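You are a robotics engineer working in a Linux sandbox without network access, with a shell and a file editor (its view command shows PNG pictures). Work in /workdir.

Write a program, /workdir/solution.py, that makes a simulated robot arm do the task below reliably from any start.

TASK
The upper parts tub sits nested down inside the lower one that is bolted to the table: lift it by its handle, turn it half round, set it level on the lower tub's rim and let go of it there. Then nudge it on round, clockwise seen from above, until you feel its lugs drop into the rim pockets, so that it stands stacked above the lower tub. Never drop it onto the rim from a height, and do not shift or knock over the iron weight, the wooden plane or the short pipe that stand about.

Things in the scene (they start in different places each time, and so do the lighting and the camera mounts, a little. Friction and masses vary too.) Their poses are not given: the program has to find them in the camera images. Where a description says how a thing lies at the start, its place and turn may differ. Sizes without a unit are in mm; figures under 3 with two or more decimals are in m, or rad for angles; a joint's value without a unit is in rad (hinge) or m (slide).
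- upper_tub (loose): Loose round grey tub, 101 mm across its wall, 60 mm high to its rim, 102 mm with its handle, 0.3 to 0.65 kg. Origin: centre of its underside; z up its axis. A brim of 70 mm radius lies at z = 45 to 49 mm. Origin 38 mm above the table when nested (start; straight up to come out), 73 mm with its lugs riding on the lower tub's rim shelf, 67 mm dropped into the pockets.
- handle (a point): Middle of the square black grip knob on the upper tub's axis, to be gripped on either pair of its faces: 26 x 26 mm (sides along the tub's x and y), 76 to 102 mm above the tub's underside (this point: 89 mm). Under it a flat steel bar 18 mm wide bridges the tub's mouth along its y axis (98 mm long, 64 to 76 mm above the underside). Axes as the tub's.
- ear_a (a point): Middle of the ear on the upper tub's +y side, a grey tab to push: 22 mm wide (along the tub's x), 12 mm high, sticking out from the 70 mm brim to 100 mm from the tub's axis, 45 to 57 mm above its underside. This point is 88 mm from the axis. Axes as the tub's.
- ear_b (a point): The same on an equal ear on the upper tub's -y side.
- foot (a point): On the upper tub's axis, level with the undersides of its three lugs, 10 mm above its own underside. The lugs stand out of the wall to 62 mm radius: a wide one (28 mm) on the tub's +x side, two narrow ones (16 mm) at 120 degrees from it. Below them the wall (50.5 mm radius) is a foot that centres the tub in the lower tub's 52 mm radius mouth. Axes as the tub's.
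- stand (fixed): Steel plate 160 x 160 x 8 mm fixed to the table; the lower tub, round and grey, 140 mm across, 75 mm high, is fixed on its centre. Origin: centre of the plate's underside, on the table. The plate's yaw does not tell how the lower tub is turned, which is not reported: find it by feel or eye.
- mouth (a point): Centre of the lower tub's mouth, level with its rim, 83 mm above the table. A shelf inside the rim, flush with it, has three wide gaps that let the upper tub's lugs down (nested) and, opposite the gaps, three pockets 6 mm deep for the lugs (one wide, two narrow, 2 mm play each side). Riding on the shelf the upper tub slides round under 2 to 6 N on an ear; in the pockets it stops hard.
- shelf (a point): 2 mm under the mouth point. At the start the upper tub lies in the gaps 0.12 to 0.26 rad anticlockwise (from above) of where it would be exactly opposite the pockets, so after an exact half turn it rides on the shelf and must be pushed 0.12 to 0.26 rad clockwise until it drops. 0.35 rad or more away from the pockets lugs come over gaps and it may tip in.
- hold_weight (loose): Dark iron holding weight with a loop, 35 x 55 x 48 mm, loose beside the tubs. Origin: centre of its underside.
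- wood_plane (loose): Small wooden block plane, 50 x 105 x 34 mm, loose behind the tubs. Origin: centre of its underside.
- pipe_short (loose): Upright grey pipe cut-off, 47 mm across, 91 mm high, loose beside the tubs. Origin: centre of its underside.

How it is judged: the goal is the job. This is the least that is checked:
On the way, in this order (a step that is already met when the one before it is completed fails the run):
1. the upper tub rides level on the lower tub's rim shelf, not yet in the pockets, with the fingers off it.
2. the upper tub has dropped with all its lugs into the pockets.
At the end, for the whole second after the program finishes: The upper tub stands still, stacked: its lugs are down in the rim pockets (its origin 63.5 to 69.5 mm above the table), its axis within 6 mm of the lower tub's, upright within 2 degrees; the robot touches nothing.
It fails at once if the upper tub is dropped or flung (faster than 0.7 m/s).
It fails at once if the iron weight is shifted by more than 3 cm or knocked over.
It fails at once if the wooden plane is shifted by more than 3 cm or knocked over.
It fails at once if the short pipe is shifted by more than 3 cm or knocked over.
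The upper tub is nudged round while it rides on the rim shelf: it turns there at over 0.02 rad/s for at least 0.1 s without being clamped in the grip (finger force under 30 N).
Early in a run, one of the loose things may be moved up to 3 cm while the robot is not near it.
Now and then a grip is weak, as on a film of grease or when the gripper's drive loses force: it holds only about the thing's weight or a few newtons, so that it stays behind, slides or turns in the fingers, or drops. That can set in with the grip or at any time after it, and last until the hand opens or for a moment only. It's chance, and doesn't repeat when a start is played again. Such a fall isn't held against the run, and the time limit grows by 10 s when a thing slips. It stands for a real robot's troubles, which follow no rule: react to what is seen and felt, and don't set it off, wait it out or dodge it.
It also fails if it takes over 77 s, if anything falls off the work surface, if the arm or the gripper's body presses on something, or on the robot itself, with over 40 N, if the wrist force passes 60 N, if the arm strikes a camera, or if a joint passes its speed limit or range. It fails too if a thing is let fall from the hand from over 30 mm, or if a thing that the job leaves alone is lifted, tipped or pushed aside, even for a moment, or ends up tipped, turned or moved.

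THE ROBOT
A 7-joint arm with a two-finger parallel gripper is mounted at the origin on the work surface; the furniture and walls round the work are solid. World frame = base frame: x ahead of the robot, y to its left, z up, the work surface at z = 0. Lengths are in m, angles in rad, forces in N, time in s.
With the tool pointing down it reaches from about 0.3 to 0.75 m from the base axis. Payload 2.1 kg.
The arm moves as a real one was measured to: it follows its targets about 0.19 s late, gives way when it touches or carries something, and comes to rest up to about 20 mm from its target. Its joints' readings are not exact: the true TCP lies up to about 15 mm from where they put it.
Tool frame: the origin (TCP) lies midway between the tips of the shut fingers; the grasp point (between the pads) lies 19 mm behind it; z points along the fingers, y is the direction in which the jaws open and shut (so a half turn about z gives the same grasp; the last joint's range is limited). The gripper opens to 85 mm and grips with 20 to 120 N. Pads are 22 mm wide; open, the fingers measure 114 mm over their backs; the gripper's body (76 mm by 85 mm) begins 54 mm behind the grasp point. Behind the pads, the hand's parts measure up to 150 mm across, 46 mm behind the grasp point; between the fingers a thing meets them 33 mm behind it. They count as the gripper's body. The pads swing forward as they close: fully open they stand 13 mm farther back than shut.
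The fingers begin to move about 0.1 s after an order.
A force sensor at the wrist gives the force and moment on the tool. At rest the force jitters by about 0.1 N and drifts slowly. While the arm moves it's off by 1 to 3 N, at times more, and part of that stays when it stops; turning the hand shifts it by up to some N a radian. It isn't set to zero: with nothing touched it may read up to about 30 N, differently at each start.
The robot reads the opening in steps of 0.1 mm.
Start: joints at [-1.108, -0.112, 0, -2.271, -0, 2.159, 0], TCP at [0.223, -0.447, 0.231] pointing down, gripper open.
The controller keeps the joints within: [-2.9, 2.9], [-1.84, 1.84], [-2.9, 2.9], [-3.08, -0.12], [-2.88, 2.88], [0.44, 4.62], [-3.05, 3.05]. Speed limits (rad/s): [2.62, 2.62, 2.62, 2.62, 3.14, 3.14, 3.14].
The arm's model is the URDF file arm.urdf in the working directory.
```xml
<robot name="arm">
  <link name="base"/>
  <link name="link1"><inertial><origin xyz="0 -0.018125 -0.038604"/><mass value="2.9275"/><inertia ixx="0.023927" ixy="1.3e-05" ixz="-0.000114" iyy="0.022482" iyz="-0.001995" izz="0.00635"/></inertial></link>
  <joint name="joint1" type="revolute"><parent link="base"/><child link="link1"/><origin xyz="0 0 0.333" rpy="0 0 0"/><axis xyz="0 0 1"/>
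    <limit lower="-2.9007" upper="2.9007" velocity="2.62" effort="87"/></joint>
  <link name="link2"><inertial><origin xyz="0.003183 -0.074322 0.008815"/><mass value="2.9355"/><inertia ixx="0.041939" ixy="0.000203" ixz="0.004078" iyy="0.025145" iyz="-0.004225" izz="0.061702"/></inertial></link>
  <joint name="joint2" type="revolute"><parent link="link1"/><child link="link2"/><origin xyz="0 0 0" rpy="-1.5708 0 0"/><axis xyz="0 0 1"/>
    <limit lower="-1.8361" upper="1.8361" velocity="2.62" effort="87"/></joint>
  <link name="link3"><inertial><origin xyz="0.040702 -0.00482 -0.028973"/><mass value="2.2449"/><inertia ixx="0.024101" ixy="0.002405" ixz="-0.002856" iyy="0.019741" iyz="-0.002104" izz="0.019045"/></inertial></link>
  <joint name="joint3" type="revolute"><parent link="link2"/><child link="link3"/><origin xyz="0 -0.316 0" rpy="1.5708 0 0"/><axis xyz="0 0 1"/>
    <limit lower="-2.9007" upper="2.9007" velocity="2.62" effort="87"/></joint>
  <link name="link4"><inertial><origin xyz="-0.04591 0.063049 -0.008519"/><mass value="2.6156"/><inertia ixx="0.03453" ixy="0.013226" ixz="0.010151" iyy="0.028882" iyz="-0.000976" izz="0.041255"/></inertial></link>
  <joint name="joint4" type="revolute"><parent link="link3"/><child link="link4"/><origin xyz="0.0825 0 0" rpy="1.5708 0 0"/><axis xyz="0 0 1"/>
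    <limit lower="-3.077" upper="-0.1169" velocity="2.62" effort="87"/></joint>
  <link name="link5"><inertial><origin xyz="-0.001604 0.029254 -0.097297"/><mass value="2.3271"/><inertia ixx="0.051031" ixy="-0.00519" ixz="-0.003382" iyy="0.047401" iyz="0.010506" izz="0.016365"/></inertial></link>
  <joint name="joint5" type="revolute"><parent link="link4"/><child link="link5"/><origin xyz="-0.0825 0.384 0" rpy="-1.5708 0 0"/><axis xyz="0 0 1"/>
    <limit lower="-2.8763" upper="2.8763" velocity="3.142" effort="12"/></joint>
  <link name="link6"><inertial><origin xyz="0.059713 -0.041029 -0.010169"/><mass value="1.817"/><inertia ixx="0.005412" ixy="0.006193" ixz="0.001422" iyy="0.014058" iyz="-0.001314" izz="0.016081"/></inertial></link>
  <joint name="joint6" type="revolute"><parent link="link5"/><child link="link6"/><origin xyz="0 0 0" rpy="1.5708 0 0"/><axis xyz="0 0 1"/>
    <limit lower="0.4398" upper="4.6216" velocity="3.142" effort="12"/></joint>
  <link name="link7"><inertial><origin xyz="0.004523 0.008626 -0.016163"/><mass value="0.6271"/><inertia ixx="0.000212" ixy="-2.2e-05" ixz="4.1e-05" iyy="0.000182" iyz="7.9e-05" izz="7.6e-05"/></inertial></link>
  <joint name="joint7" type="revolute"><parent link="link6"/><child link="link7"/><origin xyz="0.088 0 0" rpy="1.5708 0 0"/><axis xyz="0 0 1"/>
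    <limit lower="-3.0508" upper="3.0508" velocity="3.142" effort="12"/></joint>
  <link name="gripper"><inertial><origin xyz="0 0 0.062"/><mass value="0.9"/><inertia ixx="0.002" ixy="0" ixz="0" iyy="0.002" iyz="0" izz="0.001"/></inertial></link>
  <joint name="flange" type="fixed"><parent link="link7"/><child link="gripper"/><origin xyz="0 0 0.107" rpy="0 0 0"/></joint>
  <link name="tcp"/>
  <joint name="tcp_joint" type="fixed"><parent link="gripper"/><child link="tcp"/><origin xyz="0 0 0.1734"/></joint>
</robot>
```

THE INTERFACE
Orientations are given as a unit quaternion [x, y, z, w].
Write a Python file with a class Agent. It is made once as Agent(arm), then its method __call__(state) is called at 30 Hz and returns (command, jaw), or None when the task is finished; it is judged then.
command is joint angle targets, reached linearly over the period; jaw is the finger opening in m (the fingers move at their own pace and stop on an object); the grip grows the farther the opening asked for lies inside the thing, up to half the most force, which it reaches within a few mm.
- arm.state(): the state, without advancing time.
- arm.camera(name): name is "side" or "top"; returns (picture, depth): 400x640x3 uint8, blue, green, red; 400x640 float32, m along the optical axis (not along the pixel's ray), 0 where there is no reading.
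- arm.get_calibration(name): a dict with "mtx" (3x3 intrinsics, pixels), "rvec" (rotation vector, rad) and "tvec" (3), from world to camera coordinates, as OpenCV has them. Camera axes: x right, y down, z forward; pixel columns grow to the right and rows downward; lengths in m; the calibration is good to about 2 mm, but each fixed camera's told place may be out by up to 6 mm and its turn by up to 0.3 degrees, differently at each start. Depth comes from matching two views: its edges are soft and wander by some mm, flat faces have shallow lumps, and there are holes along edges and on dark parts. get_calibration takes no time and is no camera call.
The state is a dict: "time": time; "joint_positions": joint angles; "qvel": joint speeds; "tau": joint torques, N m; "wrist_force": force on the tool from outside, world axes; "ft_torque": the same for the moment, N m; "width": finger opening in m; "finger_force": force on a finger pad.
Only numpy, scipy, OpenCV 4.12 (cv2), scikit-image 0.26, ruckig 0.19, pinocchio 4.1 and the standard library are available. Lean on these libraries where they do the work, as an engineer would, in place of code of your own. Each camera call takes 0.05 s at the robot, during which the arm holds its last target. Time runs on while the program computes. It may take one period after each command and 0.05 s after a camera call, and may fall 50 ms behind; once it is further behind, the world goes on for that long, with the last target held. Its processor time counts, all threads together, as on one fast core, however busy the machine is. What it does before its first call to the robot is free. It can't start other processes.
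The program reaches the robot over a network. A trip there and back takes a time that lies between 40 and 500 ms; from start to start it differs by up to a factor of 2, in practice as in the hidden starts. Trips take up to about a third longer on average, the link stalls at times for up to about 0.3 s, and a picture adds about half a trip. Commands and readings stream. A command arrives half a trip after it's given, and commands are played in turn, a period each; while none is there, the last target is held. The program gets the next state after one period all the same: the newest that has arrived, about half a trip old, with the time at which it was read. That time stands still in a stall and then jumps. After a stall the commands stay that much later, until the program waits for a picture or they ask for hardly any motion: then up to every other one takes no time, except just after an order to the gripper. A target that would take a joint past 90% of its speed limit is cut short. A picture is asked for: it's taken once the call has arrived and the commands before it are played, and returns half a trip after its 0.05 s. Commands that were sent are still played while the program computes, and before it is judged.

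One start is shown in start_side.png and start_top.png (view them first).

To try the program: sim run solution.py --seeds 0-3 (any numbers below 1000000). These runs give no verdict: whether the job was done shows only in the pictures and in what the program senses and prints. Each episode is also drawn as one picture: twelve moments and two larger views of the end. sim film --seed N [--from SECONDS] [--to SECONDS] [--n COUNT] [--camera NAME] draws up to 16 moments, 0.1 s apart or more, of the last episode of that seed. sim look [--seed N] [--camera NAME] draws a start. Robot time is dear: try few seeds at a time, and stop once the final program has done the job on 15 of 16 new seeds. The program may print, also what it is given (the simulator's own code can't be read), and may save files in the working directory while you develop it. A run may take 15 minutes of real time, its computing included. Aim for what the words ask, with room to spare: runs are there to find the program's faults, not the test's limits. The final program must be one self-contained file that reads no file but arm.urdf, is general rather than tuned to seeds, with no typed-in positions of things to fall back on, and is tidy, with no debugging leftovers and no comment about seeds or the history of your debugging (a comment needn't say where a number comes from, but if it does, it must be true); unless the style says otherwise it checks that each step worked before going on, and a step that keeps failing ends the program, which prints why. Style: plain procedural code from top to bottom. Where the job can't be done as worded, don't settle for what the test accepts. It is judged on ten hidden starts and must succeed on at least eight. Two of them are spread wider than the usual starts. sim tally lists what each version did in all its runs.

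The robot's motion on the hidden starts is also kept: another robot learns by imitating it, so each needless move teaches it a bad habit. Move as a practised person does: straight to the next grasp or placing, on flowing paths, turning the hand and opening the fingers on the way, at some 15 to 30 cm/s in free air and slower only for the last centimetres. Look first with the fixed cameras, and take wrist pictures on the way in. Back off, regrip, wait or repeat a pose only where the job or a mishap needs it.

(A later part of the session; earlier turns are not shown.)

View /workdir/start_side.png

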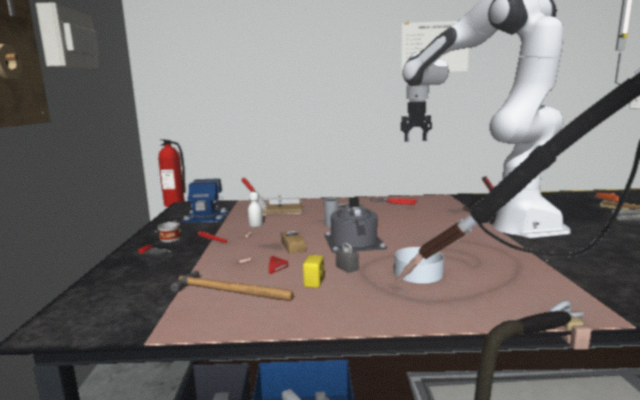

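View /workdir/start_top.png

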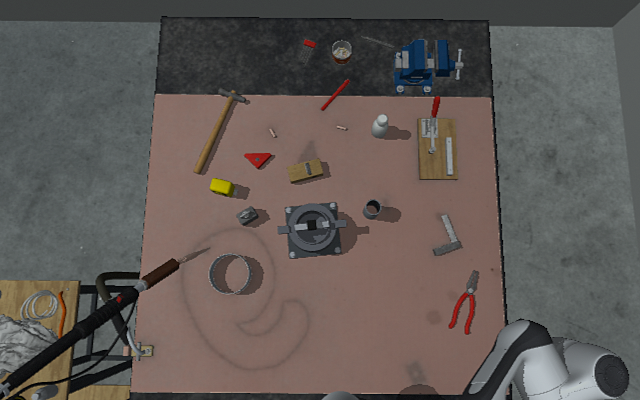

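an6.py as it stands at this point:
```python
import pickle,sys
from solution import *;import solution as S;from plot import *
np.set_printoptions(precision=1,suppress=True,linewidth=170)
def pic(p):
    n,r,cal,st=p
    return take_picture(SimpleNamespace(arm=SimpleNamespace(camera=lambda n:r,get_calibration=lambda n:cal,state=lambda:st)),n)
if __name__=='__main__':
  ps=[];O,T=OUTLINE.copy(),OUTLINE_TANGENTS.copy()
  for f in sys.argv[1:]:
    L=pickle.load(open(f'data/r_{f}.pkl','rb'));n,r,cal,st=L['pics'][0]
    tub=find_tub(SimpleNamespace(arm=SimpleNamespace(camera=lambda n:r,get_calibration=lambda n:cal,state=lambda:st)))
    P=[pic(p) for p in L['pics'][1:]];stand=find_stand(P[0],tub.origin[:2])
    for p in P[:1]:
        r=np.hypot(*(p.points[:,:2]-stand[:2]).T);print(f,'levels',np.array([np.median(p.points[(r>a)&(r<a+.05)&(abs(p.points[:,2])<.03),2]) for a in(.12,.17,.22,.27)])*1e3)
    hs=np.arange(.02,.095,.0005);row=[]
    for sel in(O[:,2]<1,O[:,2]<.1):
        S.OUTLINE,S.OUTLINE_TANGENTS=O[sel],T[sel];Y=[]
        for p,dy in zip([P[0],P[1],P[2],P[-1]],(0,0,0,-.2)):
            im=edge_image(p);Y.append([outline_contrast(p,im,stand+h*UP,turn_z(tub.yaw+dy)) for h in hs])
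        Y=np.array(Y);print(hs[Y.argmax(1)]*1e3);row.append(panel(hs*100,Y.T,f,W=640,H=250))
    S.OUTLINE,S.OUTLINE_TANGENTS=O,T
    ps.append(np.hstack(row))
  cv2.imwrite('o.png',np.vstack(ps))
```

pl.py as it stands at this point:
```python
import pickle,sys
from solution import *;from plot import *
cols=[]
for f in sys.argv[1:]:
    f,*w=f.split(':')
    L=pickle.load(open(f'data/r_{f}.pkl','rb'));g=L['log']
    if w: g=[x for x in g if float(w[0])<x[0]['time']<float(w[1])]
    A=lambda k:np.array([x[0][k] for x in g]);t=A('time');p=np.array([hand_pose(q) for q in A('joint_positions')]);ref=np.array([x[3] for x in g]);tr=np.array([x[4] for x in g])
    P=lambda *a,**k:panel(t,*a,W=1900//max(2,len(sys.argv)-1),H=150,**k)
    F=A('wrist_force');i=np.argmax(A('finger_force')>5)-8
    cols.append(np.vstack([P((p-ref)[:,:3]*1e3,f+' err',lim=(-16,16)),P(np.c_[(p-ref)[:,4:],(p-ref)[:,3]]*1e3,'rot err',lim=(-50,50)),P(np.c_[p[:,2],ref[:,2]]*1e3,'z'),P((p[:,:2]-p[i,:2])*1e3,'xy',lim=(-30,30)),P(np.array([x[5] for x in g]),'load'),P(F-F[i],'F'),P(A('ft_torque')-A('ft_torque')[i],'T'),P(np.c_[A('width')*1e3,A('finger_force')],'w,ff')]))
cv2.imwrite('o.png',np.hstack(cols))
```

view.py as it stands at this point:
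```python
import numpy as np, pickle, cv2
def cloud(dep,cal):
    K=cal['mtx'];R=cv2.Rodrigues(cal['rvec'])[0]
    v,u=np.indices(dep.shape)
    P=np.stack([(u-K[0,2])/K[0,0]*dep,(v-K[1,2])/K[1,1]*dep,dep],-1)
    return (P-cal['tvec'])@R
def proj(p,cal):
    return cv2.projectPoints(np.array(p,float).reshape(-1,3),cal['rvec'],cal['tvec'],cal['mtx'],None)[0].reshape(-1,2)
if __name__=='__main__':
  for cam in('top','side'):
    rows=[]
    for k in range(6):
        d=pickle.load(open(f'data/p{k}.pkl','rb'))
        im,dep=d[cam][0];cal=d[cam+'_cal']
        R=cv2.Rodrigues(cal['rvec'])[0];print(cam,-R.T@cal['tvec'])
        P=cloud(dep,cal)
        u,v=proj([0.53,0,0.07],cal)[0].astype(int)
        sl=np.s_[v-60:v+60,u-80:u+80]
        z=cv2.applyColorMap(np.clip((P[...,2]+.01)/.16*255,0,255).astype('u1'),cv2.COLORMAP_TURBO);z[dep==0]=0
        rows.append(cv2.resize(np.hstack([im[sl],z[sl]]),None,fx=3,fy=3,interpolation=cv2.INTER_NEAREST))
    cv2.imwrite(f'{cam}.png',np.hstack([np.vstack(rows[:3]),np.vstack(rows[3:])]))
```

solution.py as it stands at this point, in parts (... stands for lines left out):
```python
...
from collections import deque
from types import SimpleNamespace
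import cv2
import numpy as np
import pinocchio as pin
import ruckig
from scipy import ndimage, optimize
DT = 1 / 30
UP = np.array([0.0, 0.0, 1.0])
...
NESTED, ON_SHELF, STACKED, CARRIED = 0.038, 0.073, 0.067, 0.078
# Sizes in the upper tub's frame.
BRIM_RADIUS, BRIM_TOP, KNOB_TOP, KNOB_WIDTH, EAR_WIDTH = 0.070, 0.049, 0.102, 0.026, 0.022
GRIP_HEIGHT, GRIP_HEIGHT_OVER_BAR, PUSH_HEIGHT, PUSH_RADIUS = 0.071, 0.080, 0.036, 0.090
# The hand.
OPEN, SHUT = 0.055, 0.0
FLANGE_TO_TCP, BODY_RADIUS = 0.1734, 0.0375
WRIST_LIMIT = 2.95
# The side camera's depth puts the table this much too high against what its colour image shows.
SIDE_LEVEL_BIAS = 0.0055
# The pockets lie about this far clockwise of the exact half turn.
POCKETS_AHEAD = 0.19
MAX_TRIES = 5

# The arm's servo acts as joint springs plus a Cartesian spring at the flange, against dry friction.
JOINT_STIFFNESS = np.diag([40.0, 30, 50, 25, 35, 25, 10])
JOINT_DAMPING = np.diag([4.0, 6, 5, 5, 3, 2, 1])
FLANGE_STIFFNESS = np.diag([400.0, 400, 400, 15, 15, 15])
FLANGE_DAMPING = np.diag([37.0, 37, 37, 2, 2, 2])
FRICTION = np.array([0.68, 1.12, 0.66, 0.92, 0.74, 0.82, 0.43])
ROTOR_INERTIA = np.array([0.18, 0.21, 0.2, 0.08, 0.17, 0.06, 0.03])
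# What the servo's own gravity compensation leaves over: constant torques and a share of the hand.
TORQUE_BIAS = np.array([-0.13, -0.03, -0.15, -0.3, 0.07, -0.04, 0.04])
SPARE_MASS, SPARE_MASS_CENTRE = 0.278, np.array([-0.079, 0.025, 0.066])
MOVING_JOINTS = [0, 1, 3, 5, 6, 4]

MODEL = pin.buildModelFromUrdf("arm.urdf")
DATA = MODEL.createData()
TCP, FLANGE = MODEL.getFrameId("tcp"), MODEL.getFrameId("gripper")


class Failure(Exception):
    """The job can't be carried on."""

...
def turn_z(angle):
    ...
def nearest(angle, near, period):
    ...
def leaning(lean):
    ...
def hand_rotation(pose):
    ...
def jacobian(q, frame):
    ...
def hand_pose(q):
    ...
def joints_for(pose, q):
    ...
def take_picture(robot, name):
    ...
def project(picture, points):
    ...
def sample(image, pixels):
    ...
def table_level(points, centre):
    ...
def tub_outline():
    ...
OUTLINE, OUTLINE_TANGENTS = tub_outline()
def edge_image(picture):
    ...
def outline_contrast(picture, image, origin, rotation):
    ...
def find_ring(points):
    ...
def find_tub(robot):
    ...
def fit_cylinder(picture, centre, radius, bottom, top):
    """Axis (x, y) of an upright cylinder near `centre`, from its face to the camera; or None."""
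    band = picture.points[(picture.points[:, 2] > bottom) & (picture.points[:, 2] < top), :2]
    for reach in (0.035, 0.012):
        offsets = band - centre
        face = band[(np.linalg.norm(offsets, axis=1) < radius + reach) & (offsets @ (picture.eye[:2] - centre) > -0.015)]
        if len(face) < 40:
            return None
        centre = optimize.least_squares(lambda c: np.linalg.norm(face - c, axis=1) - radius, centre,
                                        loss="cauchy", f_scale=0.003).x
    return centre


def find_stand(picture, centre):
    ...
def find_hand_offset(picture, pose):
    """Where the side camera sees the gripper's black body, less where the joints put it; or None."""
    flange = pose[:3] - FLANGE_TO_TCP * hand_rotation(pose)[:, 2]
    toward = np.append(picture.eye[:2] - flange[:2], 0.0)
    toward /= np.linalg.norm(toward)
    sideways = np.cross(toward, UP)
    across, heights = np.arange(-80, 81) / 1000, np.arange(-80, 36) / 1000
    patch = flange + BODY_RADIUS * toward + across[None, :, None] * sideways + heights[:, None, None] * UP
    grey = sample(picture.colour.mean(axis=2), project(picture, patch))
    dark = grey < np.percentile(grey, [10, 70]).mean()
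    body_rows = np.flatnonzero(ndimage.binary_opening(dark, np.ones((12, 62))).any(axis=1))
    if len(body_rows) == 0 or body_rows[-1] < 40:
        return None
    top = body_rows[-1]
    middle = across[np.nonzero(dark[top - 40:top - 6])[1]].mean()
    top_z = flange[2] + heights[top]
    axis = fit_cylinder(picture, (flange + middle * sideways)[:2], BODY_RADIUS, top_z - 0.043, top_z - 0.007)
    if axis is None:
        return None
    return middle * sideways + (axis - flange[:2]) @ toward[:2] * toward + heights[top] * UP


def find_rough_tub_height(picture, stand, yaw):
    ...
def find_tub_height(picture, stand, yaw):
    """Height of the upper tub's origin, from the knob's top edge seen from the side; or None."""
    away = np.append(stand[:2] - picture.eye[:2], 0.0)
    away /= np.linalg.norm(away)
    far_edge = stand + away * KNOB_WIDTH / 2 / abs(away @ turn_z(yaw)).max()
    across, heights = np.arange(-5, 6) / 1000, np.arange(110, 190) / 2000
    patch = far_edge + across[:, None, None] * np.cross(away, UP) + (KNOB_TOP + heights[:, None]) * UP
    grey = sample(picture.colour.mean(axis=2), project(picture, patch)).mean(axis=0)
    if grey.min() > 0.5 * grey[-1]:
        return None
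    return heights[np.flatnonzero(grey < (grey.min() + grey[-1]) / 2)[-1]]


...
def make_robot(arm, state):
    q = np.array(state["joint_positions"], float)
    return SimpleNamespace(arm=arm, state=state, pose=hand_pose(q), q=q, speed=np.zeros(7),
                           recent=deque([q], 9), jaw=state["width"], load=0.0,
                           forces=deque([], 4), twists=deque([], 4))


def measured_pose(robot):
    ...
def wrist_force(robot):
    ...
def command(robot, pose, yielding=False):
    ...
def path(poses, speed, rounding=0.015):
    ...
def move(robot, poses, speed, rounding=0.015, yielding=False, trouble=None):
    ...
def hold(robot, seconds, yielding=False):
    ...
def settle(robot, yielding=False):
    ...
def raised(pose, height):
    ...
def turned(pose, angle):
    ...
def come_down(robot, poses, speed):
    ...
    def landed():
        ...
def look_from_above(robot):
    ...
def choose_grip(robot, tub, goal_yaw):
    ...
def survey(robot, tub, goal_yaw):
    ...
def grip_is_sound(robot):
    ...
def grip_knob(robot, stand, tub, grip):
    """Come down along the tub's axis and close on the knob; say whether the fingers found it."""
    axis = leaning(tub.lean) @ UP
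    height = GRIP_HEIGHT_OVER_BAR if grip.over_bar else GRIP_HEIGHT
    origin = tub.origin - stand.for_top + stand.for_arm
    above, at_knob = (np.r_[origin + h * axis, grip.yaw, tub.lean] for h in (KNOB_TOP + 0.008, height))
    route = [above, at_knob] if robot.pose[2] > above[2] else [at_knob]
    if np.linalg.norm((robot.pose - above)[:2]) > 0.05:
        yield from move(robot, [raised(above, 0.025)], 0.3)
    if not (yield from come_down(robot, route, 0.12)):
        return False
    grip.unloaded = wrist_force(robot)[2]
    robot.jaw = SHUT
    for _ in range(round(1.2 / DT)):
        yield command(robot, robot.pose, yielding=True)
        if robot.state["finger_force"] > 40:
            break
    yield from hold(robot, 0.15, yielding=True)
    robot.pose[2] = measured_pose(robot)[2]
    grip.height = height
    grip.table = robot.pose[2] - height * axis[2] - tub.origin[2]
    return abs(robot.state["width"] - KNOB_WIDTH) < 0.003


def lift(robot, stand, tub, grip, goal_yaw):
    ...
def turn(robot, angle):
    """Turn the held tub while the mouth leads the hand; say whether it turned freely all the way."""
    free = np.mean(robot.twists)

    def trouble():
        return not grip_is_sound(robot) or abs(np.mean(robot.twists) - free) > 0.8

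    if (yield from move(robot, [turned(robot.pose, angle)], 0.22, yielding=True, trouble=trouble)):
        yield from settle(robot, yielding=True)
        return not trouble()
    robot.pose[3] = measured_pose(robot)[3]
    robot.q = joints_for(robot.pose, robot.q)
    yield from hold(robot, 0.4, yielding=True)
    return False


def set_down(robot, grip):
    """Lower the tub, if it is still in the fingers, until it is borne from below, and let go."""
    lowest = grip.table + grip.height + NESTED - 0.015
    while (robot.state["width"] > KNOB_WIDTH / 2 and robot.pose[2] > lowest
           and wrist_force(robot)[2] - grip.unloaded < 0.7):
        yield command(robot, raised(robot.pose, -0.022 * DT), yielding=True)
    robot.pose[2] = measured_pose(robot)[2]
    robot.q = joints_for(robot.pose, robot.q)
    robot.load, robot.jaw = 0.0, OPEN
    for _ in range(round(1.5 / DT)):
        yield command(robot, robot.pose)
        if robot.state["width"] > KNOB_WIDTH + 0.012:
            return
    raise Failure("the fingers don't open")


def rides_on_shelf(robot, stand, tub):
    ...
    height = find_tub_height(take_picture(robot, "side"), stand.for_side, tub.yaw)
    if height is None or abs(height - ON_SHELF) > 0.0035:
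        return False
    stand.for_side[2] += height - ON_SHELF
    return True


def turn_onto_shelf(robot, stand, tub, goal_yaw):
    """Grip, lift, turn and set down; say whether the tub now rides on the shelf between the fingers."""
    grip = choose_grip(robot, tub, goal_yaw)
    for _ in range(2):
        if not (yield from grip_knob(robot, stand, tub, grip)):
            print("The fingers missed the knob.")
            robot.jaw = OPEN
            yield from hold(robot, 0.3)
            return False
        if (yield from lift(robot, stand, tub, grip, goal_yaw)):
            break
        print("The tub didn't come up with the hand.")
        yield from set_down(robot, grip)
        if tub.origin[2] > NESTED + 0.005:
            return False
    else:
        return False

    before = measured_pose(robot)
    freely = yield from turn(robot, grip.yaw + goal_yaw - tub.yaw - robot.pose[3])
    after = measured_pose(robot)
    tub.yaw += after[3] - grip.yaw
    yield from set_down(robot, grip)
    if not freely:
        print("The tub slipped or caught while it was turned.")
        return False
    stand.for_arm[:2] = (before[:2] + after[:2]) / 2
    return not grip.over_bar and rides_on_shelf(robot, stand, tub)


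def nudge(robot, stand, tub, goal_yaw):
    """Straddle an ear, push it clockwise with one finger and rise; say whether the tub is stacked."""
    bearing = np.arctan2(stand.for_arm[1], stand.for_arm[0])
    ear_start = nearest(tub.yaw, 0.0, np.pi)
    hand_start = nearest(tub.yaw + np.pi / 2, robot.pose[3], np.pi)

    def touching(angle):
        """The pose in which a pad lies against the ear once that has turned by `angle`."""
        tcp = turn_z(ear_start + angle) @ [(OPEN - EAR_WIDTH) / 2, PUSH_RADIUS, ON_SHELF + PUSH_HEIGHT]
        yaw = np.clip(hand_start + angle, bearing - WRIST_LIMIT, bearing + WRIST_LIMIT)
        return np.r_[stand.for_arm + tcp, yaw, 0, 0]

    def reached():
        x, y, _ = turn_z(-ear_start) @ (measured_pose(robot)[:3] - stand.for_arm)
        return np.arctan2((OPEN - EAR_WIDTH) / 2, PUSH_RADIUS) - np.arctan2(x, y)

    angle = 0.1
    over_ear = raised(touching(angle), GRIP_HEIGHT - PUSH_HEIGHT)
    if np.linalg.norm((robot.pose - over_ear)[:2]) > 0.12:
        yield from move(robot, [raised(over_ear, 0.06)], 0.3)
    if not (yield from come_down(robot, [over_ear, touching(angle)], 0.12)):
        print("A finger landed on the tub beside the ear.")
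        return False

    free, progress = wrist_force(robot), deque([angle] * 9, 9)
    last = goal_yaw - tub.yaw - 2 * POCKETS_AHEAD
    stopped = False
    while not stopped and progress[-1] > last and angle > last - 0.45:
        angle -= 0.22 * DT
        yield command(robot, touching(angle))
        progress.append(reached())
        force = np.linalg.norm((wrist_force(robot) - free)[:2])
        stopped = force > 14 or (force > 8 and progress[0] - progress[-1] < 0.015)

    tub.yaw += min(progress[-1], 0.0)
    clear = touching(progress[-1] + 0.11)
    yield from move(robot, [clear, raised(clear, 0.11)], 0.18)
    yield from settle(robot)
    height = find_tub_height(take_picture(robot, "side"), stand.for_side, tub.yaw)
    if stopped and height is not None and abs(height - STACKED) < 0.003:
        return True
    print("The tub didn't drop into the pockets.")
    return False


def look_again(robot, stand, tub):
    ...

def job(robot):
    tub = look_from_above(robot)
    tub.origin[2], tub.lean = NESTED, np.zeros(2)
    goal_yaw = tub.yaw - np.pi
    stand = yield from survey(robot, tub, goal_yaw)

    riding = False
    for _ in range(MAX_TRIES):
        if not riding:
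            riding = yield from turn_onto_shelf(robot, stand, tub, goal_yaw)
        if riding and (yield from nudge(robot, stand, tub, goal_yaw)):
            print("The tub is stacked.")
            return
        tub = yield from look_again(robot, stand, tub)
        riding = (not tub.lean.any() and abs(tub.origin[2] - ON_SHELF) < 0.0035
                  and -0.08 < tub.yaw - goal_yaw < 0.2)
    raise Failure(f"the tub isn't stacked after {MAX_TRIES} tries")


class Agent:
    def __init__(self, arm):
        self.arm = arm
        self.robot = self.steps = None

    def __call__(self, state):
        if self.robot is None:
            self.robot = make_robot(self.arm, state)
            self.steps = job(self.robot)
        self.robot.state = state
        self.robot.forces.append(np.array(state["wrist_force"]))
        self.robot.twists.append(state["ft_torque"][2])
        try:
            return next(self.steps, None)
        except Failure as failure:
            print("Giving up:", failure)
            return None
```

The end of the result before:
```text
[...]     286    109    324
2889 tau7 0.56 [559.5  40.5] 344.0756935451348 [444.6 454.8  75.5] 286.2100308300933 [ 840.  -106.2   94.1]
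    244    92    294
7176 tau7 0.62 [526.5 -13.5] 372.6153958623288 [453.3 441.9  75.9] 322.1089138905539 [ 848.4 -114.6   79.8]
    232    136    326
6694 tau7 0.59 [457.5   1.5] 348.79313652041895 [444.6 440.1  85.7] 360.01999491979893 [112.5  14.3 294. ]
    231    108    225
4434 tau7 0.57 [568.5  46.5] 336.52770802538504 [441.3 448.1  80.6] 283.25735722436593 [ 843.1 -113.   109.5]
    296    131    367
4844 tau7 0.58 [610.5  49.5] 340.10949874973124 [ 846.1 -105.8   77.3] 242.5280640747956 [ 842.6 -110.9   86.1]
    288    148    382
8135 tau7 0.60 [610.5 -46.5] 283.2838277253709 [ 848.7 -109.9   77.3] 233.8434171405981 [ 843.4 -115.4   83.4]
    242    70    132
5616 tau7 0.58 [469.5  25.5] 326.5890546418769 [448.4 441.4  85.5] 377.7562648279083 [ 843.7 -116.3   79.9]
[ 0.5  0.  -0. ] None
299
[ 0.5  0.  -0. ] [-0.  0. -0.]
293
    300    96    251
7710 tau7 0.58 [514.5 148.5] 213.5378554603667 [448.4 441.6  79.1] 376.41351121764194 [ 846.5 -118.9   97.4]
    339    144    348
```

```bash
cd /workdir; cat > an9.py <<'E'
from an6 import *
rows=[]
for f in '5616 2471 2889 7176 6694 4434 4844 8135 7710'.split():
    L=pickle.load(open(f'data/r_{f}.pkl','rb'));s=pic(L['pics'][1]);pose=hand_pose(L['pics'][1][3]['joint_positions'])
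    flange = pose[:3] - FLANGE_TO_TCP * hand_rotation(pose)[:, 2]
    toward = np.append(s.eye[:2] - flange[:2], 0.0);toward /= np.linalg.norm(toward);sideways = np.cross(toward, UP)
    across, heights = np.arange(-80, 81) / 1000, np.arange(-80, 36) / 1000
    g = sample(s.colour.mean(axis=2), project(s,flange + BODY_RADIUS * toward + across[None, :, None] * sideways + heights[:, None, None] * UP))
    dark=g<np.percentile(g,[10,70]).mean();op=ndimage.binary_opening(dark,np.ones((12,62)))
    rows.append(np.vstack([g[::-1],(dark*120+op*120)[::-1]]));print(f,np.flatnonzero(op.any(1))[-1],np.percentile(g,[10,70]))
cv2.imwrite('o.png',cv2.resize(np.hstack(rows).astype('u1'),None,fx=1.3,fy=1.3))
E
python3 an9.py
```

View /workdir/o.png

```text
5616 74 [ 44.6 126.1]
2471 66 [ 23.6 139.6]
2889 74 [ 27.2 151.2]
7176 66 [ 29.  186.8]
6694 80 [ 22.2 112.9]
4434 68 [ 32.8 124.5]
4844 71 [ 20.3 116.5]
8135 73 [ 22.2 138.2]
7710 80 [ 48.2 159.2]
```

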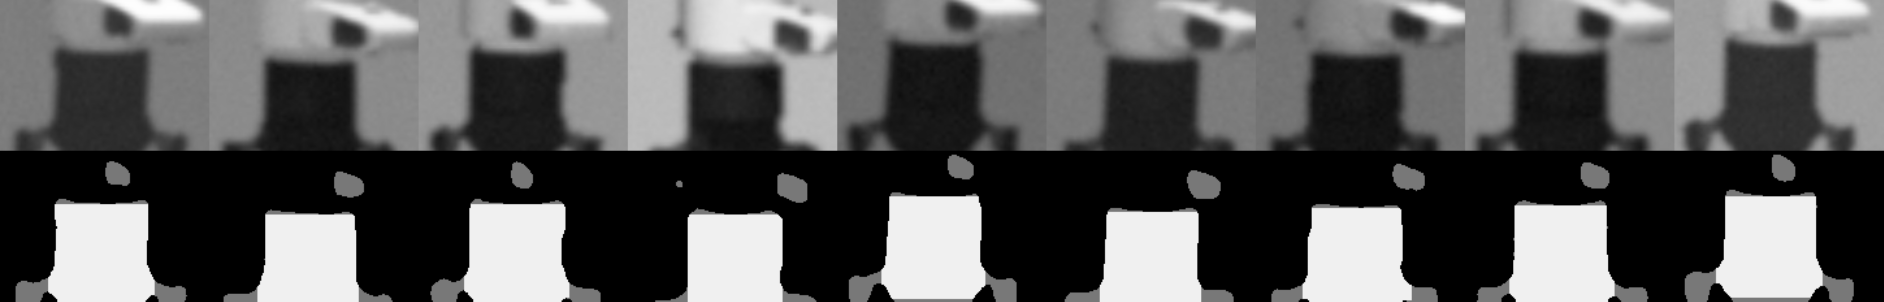

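```bash
cd /workdir; python3 - <<'E'
s=open('solution.py').read()
def R(a,b):
    global s
    assert s.count(a)==1,a
    s=s.replace(a,b)
R('''loss="cauchy", f_scale=0.003).x''','''bounds=(centre - reach, centre + reach), x_scale=0.003,
                                        loss="cauchy", f_scale=0.003).x''')
R("np.ones((12, 62))","np.ones((12, 54))")
R('''# The side camera's depth puts the table this much too high against what its colour image shows.
SIDE_LEVEL_BIAS = 0.0055''','''# Against the tubs, the side camera's depth puts the table too high and the hand too far away.
SIDE_LEVEL_BIAS, SIDE_RANGE_BIAS = 0.0045, 0.003''')
R('''    return middle * sideways + (axis - flange[:2]) @ toward[:2] * toward + heights[top] * UP''','''    nearer = (axis - flange[:2]) @ toward[:2] + SIDE_RANGE_BIAS
    return middle * sideways + nearer * toward + heights[top] * UP''')
R('''DATA = MODEL.createData()''','''# The real hand hangs pitched a little more than the joint readings say.
MODEL.jointPlacements[6].rotation = MODEL.jointPlacements[6].rotation @ pin.exp3(-0.018 * UP)
DATA = MODEL.createData()''')
R('''    if grey.min() > 0.5 * grey[-1]:
        return None
    return heights[np.flatnonzero(grey < (grey.min() + grey[-1]) / 2)[-1]]''','''    span = 20
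    start = np.argmax(grey[span:] / (grey[:-span] + 1))
    edge = grey[start:start + span + 1]
    if edge[0] > 0.7 * edge[-1]:
        return None
    return heights[start + np.argmax(edge > (edge[0] + edge[-1]) / 2)]''')
R("np.arange(110, 190) / 2000","np.arange(104, 190) / 2000")
R('''
                           forces=deque([], 4), twists=deque([], 4))''','''
                           forces=deque([], 4))''')
R('''        self.robot.twists.append(state["ft_torque"][2])
''','')
a=s.index('    free = np.mean(robot.twists)');b=s.index('def set_down')
s=s[:a]+'''    for target in move(robot, [turned(robot.pose, angle)], 0.22, yielding=True):
        if not grip_is_sound(robot) or abs(robot.state["tau"][6]) > 1.3:
            restart_from(robot, np.r_[robot.pose[:3], measured_pose(robot)[3], robot.pose[4:]])
            yield from hold(robot, 0.4, yielding=True)
            return False
        robot.load = np.clip(robot.load + 20 * (robot.pose[2] - measured_pose(robot)[2]), 2.0, 7.5)
        yield target
    yield from settle(robot, yielding=True)
    return True


'''+s[b:]
R('''    robot.pose[2] = measured_pose(robot)[2]
    robot.q = joints_for(robot.pose, robot.q)
''','''    restart_from(robot, np.r_[robot.pose[:2], measured_pose(robot)[2], robot.pose[3:]])
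''')
R('''    robot.pose[2] = measured_pose(robot)[2]
''','''    restart_from(robot, np.r_[robot.pose[:2], measured_pose(robot)[2], robot.pose[3:]])
''')
R('''def path(''','''def restart_from(robot, pose):
    """Drop the motion under way and take `pose`, where the hand has got to, as the target."""
    robot.pose, robot.speed = pose, np.zeros(7)
    robot.q = joints_for(pose, robot.q)
    robot.recent.extend([robot.q] * robot.recent.maxlen)


def path(''')
a=s.index('    riding = False\n');b=s.index('class Agent')
s=s[:a]+'''    riding = False
    while robot.state["time"] - robot.started < LAST_TRY_AT:
        riding = riding or (yield from turn_onto_shelf(robot, stand, tub, goal_yaw))
        if riding and (yield from nudge(robot, stand, tub, goal_yaw)):
            return
        tub = yield from look_again(robot, stand, tub)
        level, to_go = not tub.lean.any(), tub.yaw - goal_yaw
        if riding and level and abs(tub.origin[2] - STACKED) < 0.003 and -0.33 < to_go < -0.07:
            return
        riding = level and abs(tub.origin[2] - ON_SHELF) < 0.0035 and -0.07 < to_go < 0.2
    raise Failure("the tub still isn't stacked and there is no time for another try")


'''+s[b:]
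R("MAX_TRIES = 5","LAST_TRY_AT = 60.0")
R('''
                           forces=deque([], 4))''','''
                           forces=deque([], 4), started=state["time"])''')
R('''            return next(self.steps, None)
        except Failure as failure:
            print("Giving up:", failure)
            return None''','''            return next(self.steps)
        except StopIteration:
            print("The tub is stacked.")
        except Failure as failure:
            print("Giving up:", failure)
        return None''')
R('''print("The tub didn't drop into the pockets.")''','''print("The tub wasn't both felt and seen to drop into the pockets.")''')
open('solution.py','w').write(s)
E
cat > an10.py <<'E'
from an6 import *
print(hand_pose(np.array([0,.3,0,-2,0,2.3,0]))*1e3)
for f in '5616 2471 2889 7176 6694 4434 4844 8135 7710'.split():
    L=pickle.load(open(f'data/r_{f}.pkl','rb'));n,r,cal,st=L['pics'][0]
    tub=find_tub(SimpleNamespace(arm=SimpleNamespace(camera=lambda n:r,get_calibration=lambda n:cal,state=lambda:st)))
    P=[pic(p) for p in L['pics'][1:]];stand=find_stand(P[0],tub.origin[:2])
    print(f,stand*1e3,find_hand_offset(P[0],hand_pose(L['pics'][1][3]['joint_positions']))*1e3,[find_tub_height(p,stand,tub.yaw-(.2 if p is P[-1] else 0)) for p in P])
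E
python3 an10.py | sed 's/np.float64//g'
```

```text
[596.5   0.  134.2  -0.    0.   18. ]
5616 [470.6  26.4  -1.1] [ 1.3 13.5 -4. ] [None, None, (0.077), (0.074), (0.067)]
2471 [549.2  54.5  -7.3] [  0.3  16.5 -12. ] [None, (0.078), (0.0715), (0.0695), (0.0645)]
2889 [558.5  26.5  -3. ] [-3.   5.1 -5. ] [None, (0.0795), (0.073), None, (0.0665)]
7176 [533.7 -13.3 -10.5] [  5.2  13.1 -12. ] [None, (0.076), (0.072), (0.066), (0.0655)]
6694 [461.8  12.    5. ] [-2.  13.5  1. ] [None, (0.077), (0.0735), (0.0665)]
4434 [577.4  44.   -6.1] [  3.   11.7 -10. ] [None, (0.078), (0.072), (0.066)]
4844 [614.7  46.7  -4.5] [-1.4  5.5 -7. ] [None, (0.0765), (0.0735), (0.065)]
8135 [609.1 -35.4  -0.1] [-5.  18.9 -5. ] [None, (0.0765), (0.0735), (0.0645)]
7710 [514.7 139.5   1.7] [-5.3 -1.1  1. ] [None, (0.079), (0.073), (0.067)]
```

```bash
cd /workdir; python3 - <<'E'
s=open('solution.py').read()
def R(a,b):
    global s
    assert s.count(a)==1,a
    s=s.replace(a,b)
R("span = 20","span = 30")
R("np.arange(104, 190) / 2000","np.arange(100, 190) / 2000")
R("height is not None and abs(height - STACKED) < 0.003","is_stacked_height(height)")
R("abs(tub.origin[2] - STACKED) < 0.003","is_stacked_height(tub.origin[2])")
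R('''def turn_onto_shelf''','''def is_stacked_height(height):
    return height is not None and STACKED - 0.005 < height < (STACKED + ON_SHELF) / 2


def turn_onto_shelf''')
R("SIDE_LEVEL_BIAS, SIDE_RANGE_BIAS = 0.0045","SIDE_LEVEL_BIAS, SIDE_RANGE_BIAS = 0.005")
open('solution.py','w').write(s)
E
python3 an10.py | sed 's/np.float64//g'
# fault injection: slacken the jaws once, part-way through the turn
cat > inject.py <<'E'

_A2=Agent
class Agent(_A2):
    y0=None;n=0
    def __call__(s,st):
        r=super().__call__(st)
        if r is None: return r
        if s.y0 is None and st['finger_force']>40: s.y0=s.robot.pose[3]
        if s.y0 is not None and (s.n or s.y0-s.robot.pose[3]>ANGLE) and s.n<FRAMES:
            s.n+=1;return r[0],0.030
        return r
E
cat > inj.sh <<'E'
(cat solution.py devtail.py; echo "ANGLE=$2;FRAMES=$3"; cat inject.py) > dev.py; sim run dev.py --seeds $1
E
sh inj.sh 9 1.7 12; sh inj.sh 10 1.2 12; sh inj.sh 11 2.6 4
```

```text
[596.5   0.  134.2  -0.    0.   18. ]
5616 [470.5  26.5  -1.6] [ 1.3 13.5 -4. ] [None, None, (0.078), (0.075), (0.068)]
2471 [549.2  54.4  -7.8] [  0.3  16.5 -12. ] [None, (0.079), (0.072), (0.07), (0.0655)]
2889 [558.5  26.4  -3.5] [-3.   5.1 -5. ] [None, (0.081), (0.074), None, (0.0675)]
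7176 [533.8 -13.2 -11. ] [  5.2  13.1 -12. ] [None, (0.077), (0.073), (0.0665), (0.066)]
6694 [461.8  12.    4.5] [-2.  13.5  1. ] [None, (0.078), (0.0745), (0.0675)]
4434 [577.3  44.   -6.6] [  3.   11.7 -10. ] [None, (0.079), (0.073), (0.067)]
4844 [614.6  46.7  -5. ] [-1.4  5.5 -7. ] [None, (0.0775), (0.0745), (0.067)]
8135 [609.1 -35.5  -0.6] [-5.  18.9 -5. ] [None, (0.078), (0.0745), (0.0665)]
7710 [514.8 139.5   1.2] [-5.3 -1.1  1. ] [None, (0.08), (0.074), (0.068)]
seed 9: ran (33.13 s)
  peaks (forces smoothed over 0.04 s; joint_speed as a share of its limit): {'wrist_N': 10.58, 'joint_speed': 0.5}
  printed:
    0.14 find_tub {'origin': [0.6, -0.0177, 0.0364], 'yaw': -2.8687, 'lean': [0.0, 0.0]} 
    3.60 survey {'for_top': [0.6, -0.0177, 0.0], 'for_side': [0.5999, -0.022, -0.0155], 'for_arm': [0.594, -0.0288, 0.0005]} [599.9, -18.0, 180.1, 1845.4, -0.2, -0.7]
    5.27 grip_knob True [593.8, -28.7, 109.2, 1842.8, -0.1, 0.5]
    6.62 find_rough_tub_height 0.08000000000000004 
    6.62 lift True [593.2, -28.6, 148.2, 1842.8, -0.1, 0.9]
    8.66 turn False [596.3, -29.1, 153.3, 21.8, -0.4, -8.9]
    8.99 set_down None [595.0, -29.2, 153.8, 113.2, 0.3, -0.5]
    The tub slipped or caught while it was turned.
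    11.04 find_tub {'origin': [0.6006, -0.0175, 0.0675], 'yaw': -1.4957, 'lean': [-0.1031, 0.0853]} 
    14.24 grip_knob True [600.8, -22.7, 139.0, 71.0, -105.3, 84.0]
    16.00 find_rough_tub_height 0.06600000000000003 
    16.00 lift False [596.7, -27.5, 147.5, 74.7, -0.7, 3.5]
    The tub didn't come up with the hand.
    16.80 set_down None [596.1, -27.1, 142.5, 75.2, -0.5, 2.4]
    18.89 find_tub {'origin': [0.6018, -0.0178, 0.068], 'yaw': -1.498, 'lean': [-0.0806, 0.0801]} 
    22.09 grip_knob True [601.5, -24.4, 139.4, 69.9, -82.4, 79.3]
    23.68 find_rough_tub_height 0.07000000000000003 
    23.68 lift True [596.9, -28.1, 147.7, 72.3, -0.9, 2.7]
    25.31 turn True [597.2, -31.1, 148.9, -1300.7, -1.0, 0.6]
    26.21 set_down None [596.9, -31.2, 145.8, -1298.9, -1.0, 0.6]
    26.40 find_tub_height 0.075 
    31.79 find_tub_height 0.066 
    31.79 nudge True [591.2, 61.6, 219.8, -1324.9, -0.9, -0.5]
    The tub is stacked.
    data/r_7250.pkl
seed 9 drawn, picture: /workdir/pics/film_22_9.png
1 run
seed 10: ran (24.97 s)
  peaks (forces smoothed over 0.04 s; joint_speed as a share of its limit): {'wrist_N': 10.36, 'joint_speed': 0.47}
  printed:
    0.12 find_tub {'origin': [0.6123, 0.0251, 0.0363], 'yaw': -0.0381, 'lean': [0.0, 0.0]} 
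    3.49 survey {'for_top': [0.6123, 0.0251, 0.0], 'for_side': [0.6149, 0.0288, -0.0059], 'for_arm': [0.6132, 0.0166, 0.0031]} [612.1, 24.8, 180.1, 1534.2, -0.2, -0.7]
    5.10 grip_knob True [613.7, 16.7, 111.9, 1531.4, -0.2, -1.1]
    6.40 find_rough_tub_height 0.08000000000000004 
    6.40 lift True [613.9, 16.7, 152.0, 1531.4, -0.2, -0.3]
    8.10 turn False [618.4, 16.3, 157.0, 196.7, 1.6, -7.8]
    8.40 set_down None [616.7, 16.8, 156.8, 264.3, 1.8, -1.5]
    The tub slipped or caught while it was turned.
    10.40 find_tub {'origin': [0.6126, 0.0238, 0.0679], 'yaw': -1.2639, 'lean': [-0.0558, -0.0546]} 
    13.57 grip_knob True [609.9, 17.3, 141.8, 306.6, -57.2, -54.8]
    14.83 find_rough_tub_height 0.08200000000000005 
    14.83 lift True [612.8, 14.5, 152.3, 306.6, -1.7, -0.7]
    16.80 turn True [614.0, 10.7, 151.8, -1612.9, -1.7, -1.0]
    17.73 set_down None [613.9, 11.1, 148.2, -1609.8, -1.2, 0.1]
    17.90 find_tub_height 0.0745 
    23.63 find_tub_height 0.0665 
    23.63 nudge True [643.0, 98.9, 222.2, -1716.3, 0.3, -0.1]
    The tub is stacked.
    data/r_4397.pkl
seed 10 drawn, picture: /workdir/pics/film_23_10.png
1 run
seed 11: ran (25.05 s)
  peaks (forces smoothed over 0.04 s; joint_speed as a share of its limit): {'wrist_N': 10.15, 'joint_speed': 0.54}
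  printed:
    0.11 find_tub {'origin': [0.466, -0.009, 0.0369], 'yaw': -0.4251, 'lean': [0.0, 0.0]} 
    3.02 survey {'for_top': [0.466, -0.009, 0.0], 'for_side': [0.4851, -0.0049, 0.0005], 'for_arm': [0.4751, -0.015, 0.0015]} [465.8, -9.4, 180.1, 1146.7, -0.5, 0.3]
    4.58 grip_knob True [474.6, -14.8, 110.3, 1144.6, -0.4, 0.6]
    5.86 find_rough_tub_height 0.07800000000000004 
    5.86 lift True [473.9, -14.8, 150.3, 1144.6, -0.4, 0.1]
    8.49 turn False [475.7, -15.0, 151.6, -1550.8, -0.6, -3.8]
    8.99 set_down None [475.7, -14.8, 150.7, -1499.7, -0.6, -2.4]
    The tub slipped or caught while it was turned.
    10.80 find_tub {'origin': [0.467, -0.0091, 0.0368], 'yaw': -2.9584, 'lean': [0.0, 0.0]} 
    15.00 grip_knob True [475.7, -15.6, 110.2, 1754.5, -0.4, 0.8]
    16.31 find_rough_tub_height 0.07800000000000004 
    16.31 lift True [475.3, -16.5, 151.7, 1752.6, -0.5, -2.6]
    17.41 turn True [474.8, -16.5, 150.5, 1141.3, -0.4, -0.0]
    18.04 set_down None [474.8, -16.4, 145.5, 1144.3, -0.4, 0.1]
    18.18 find_tub_height 0.074 
    23.73 find_tub_height 0.067 
    23.73 nudge True [535.7, 51.7, 221.1, 1025.0, -0.6, -0.8]
    The tub is stacked.
    data/r_3969.pkl
seed 11 drawn, picture: /workdir/pics/film_24_11.png
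1 run
```

```bash
cd /workdir; python3 pl.py 7250:5:27 3969:5:19; cat > sv2.py <<'E'
import pickle,sys,cv2,numpy as np
from solution import *;from view import proj
r=[]
for f in sys.argv[1:]:
    L=pickle.load(open(f'data/r_{f}.pkl','rb'));p=hand_pose(L['pics'][1][3]['joint_positions'])[:3];p[2]=.12
    for n,(im,d),cal,st in L['pics'][2:]:
        u,v=proj(p,cal)[0].astype(int);o=cv2.resize(np.clip(im[v-45:v+45,u-45:u+45]*1.3,0,255).astype('u1'),None,fx=4,fy=4,interpolation=cv2.INTER_CUBIC);cv2.putText(o,'%s %.1f'%(f,st['time']),(5,15),0,.5,(0,0,255));r.append(o)
r+=[r[0]*0]*(-len(r)%5)
cv2.imwrite('o2.png',np.vstack([np.hstack(r[i:i+5]) for i in range(0,len(r),5)]))
E
python3 sv2.py 7250 4397
```

View /workdir/o.png

View /workdir/o2.png

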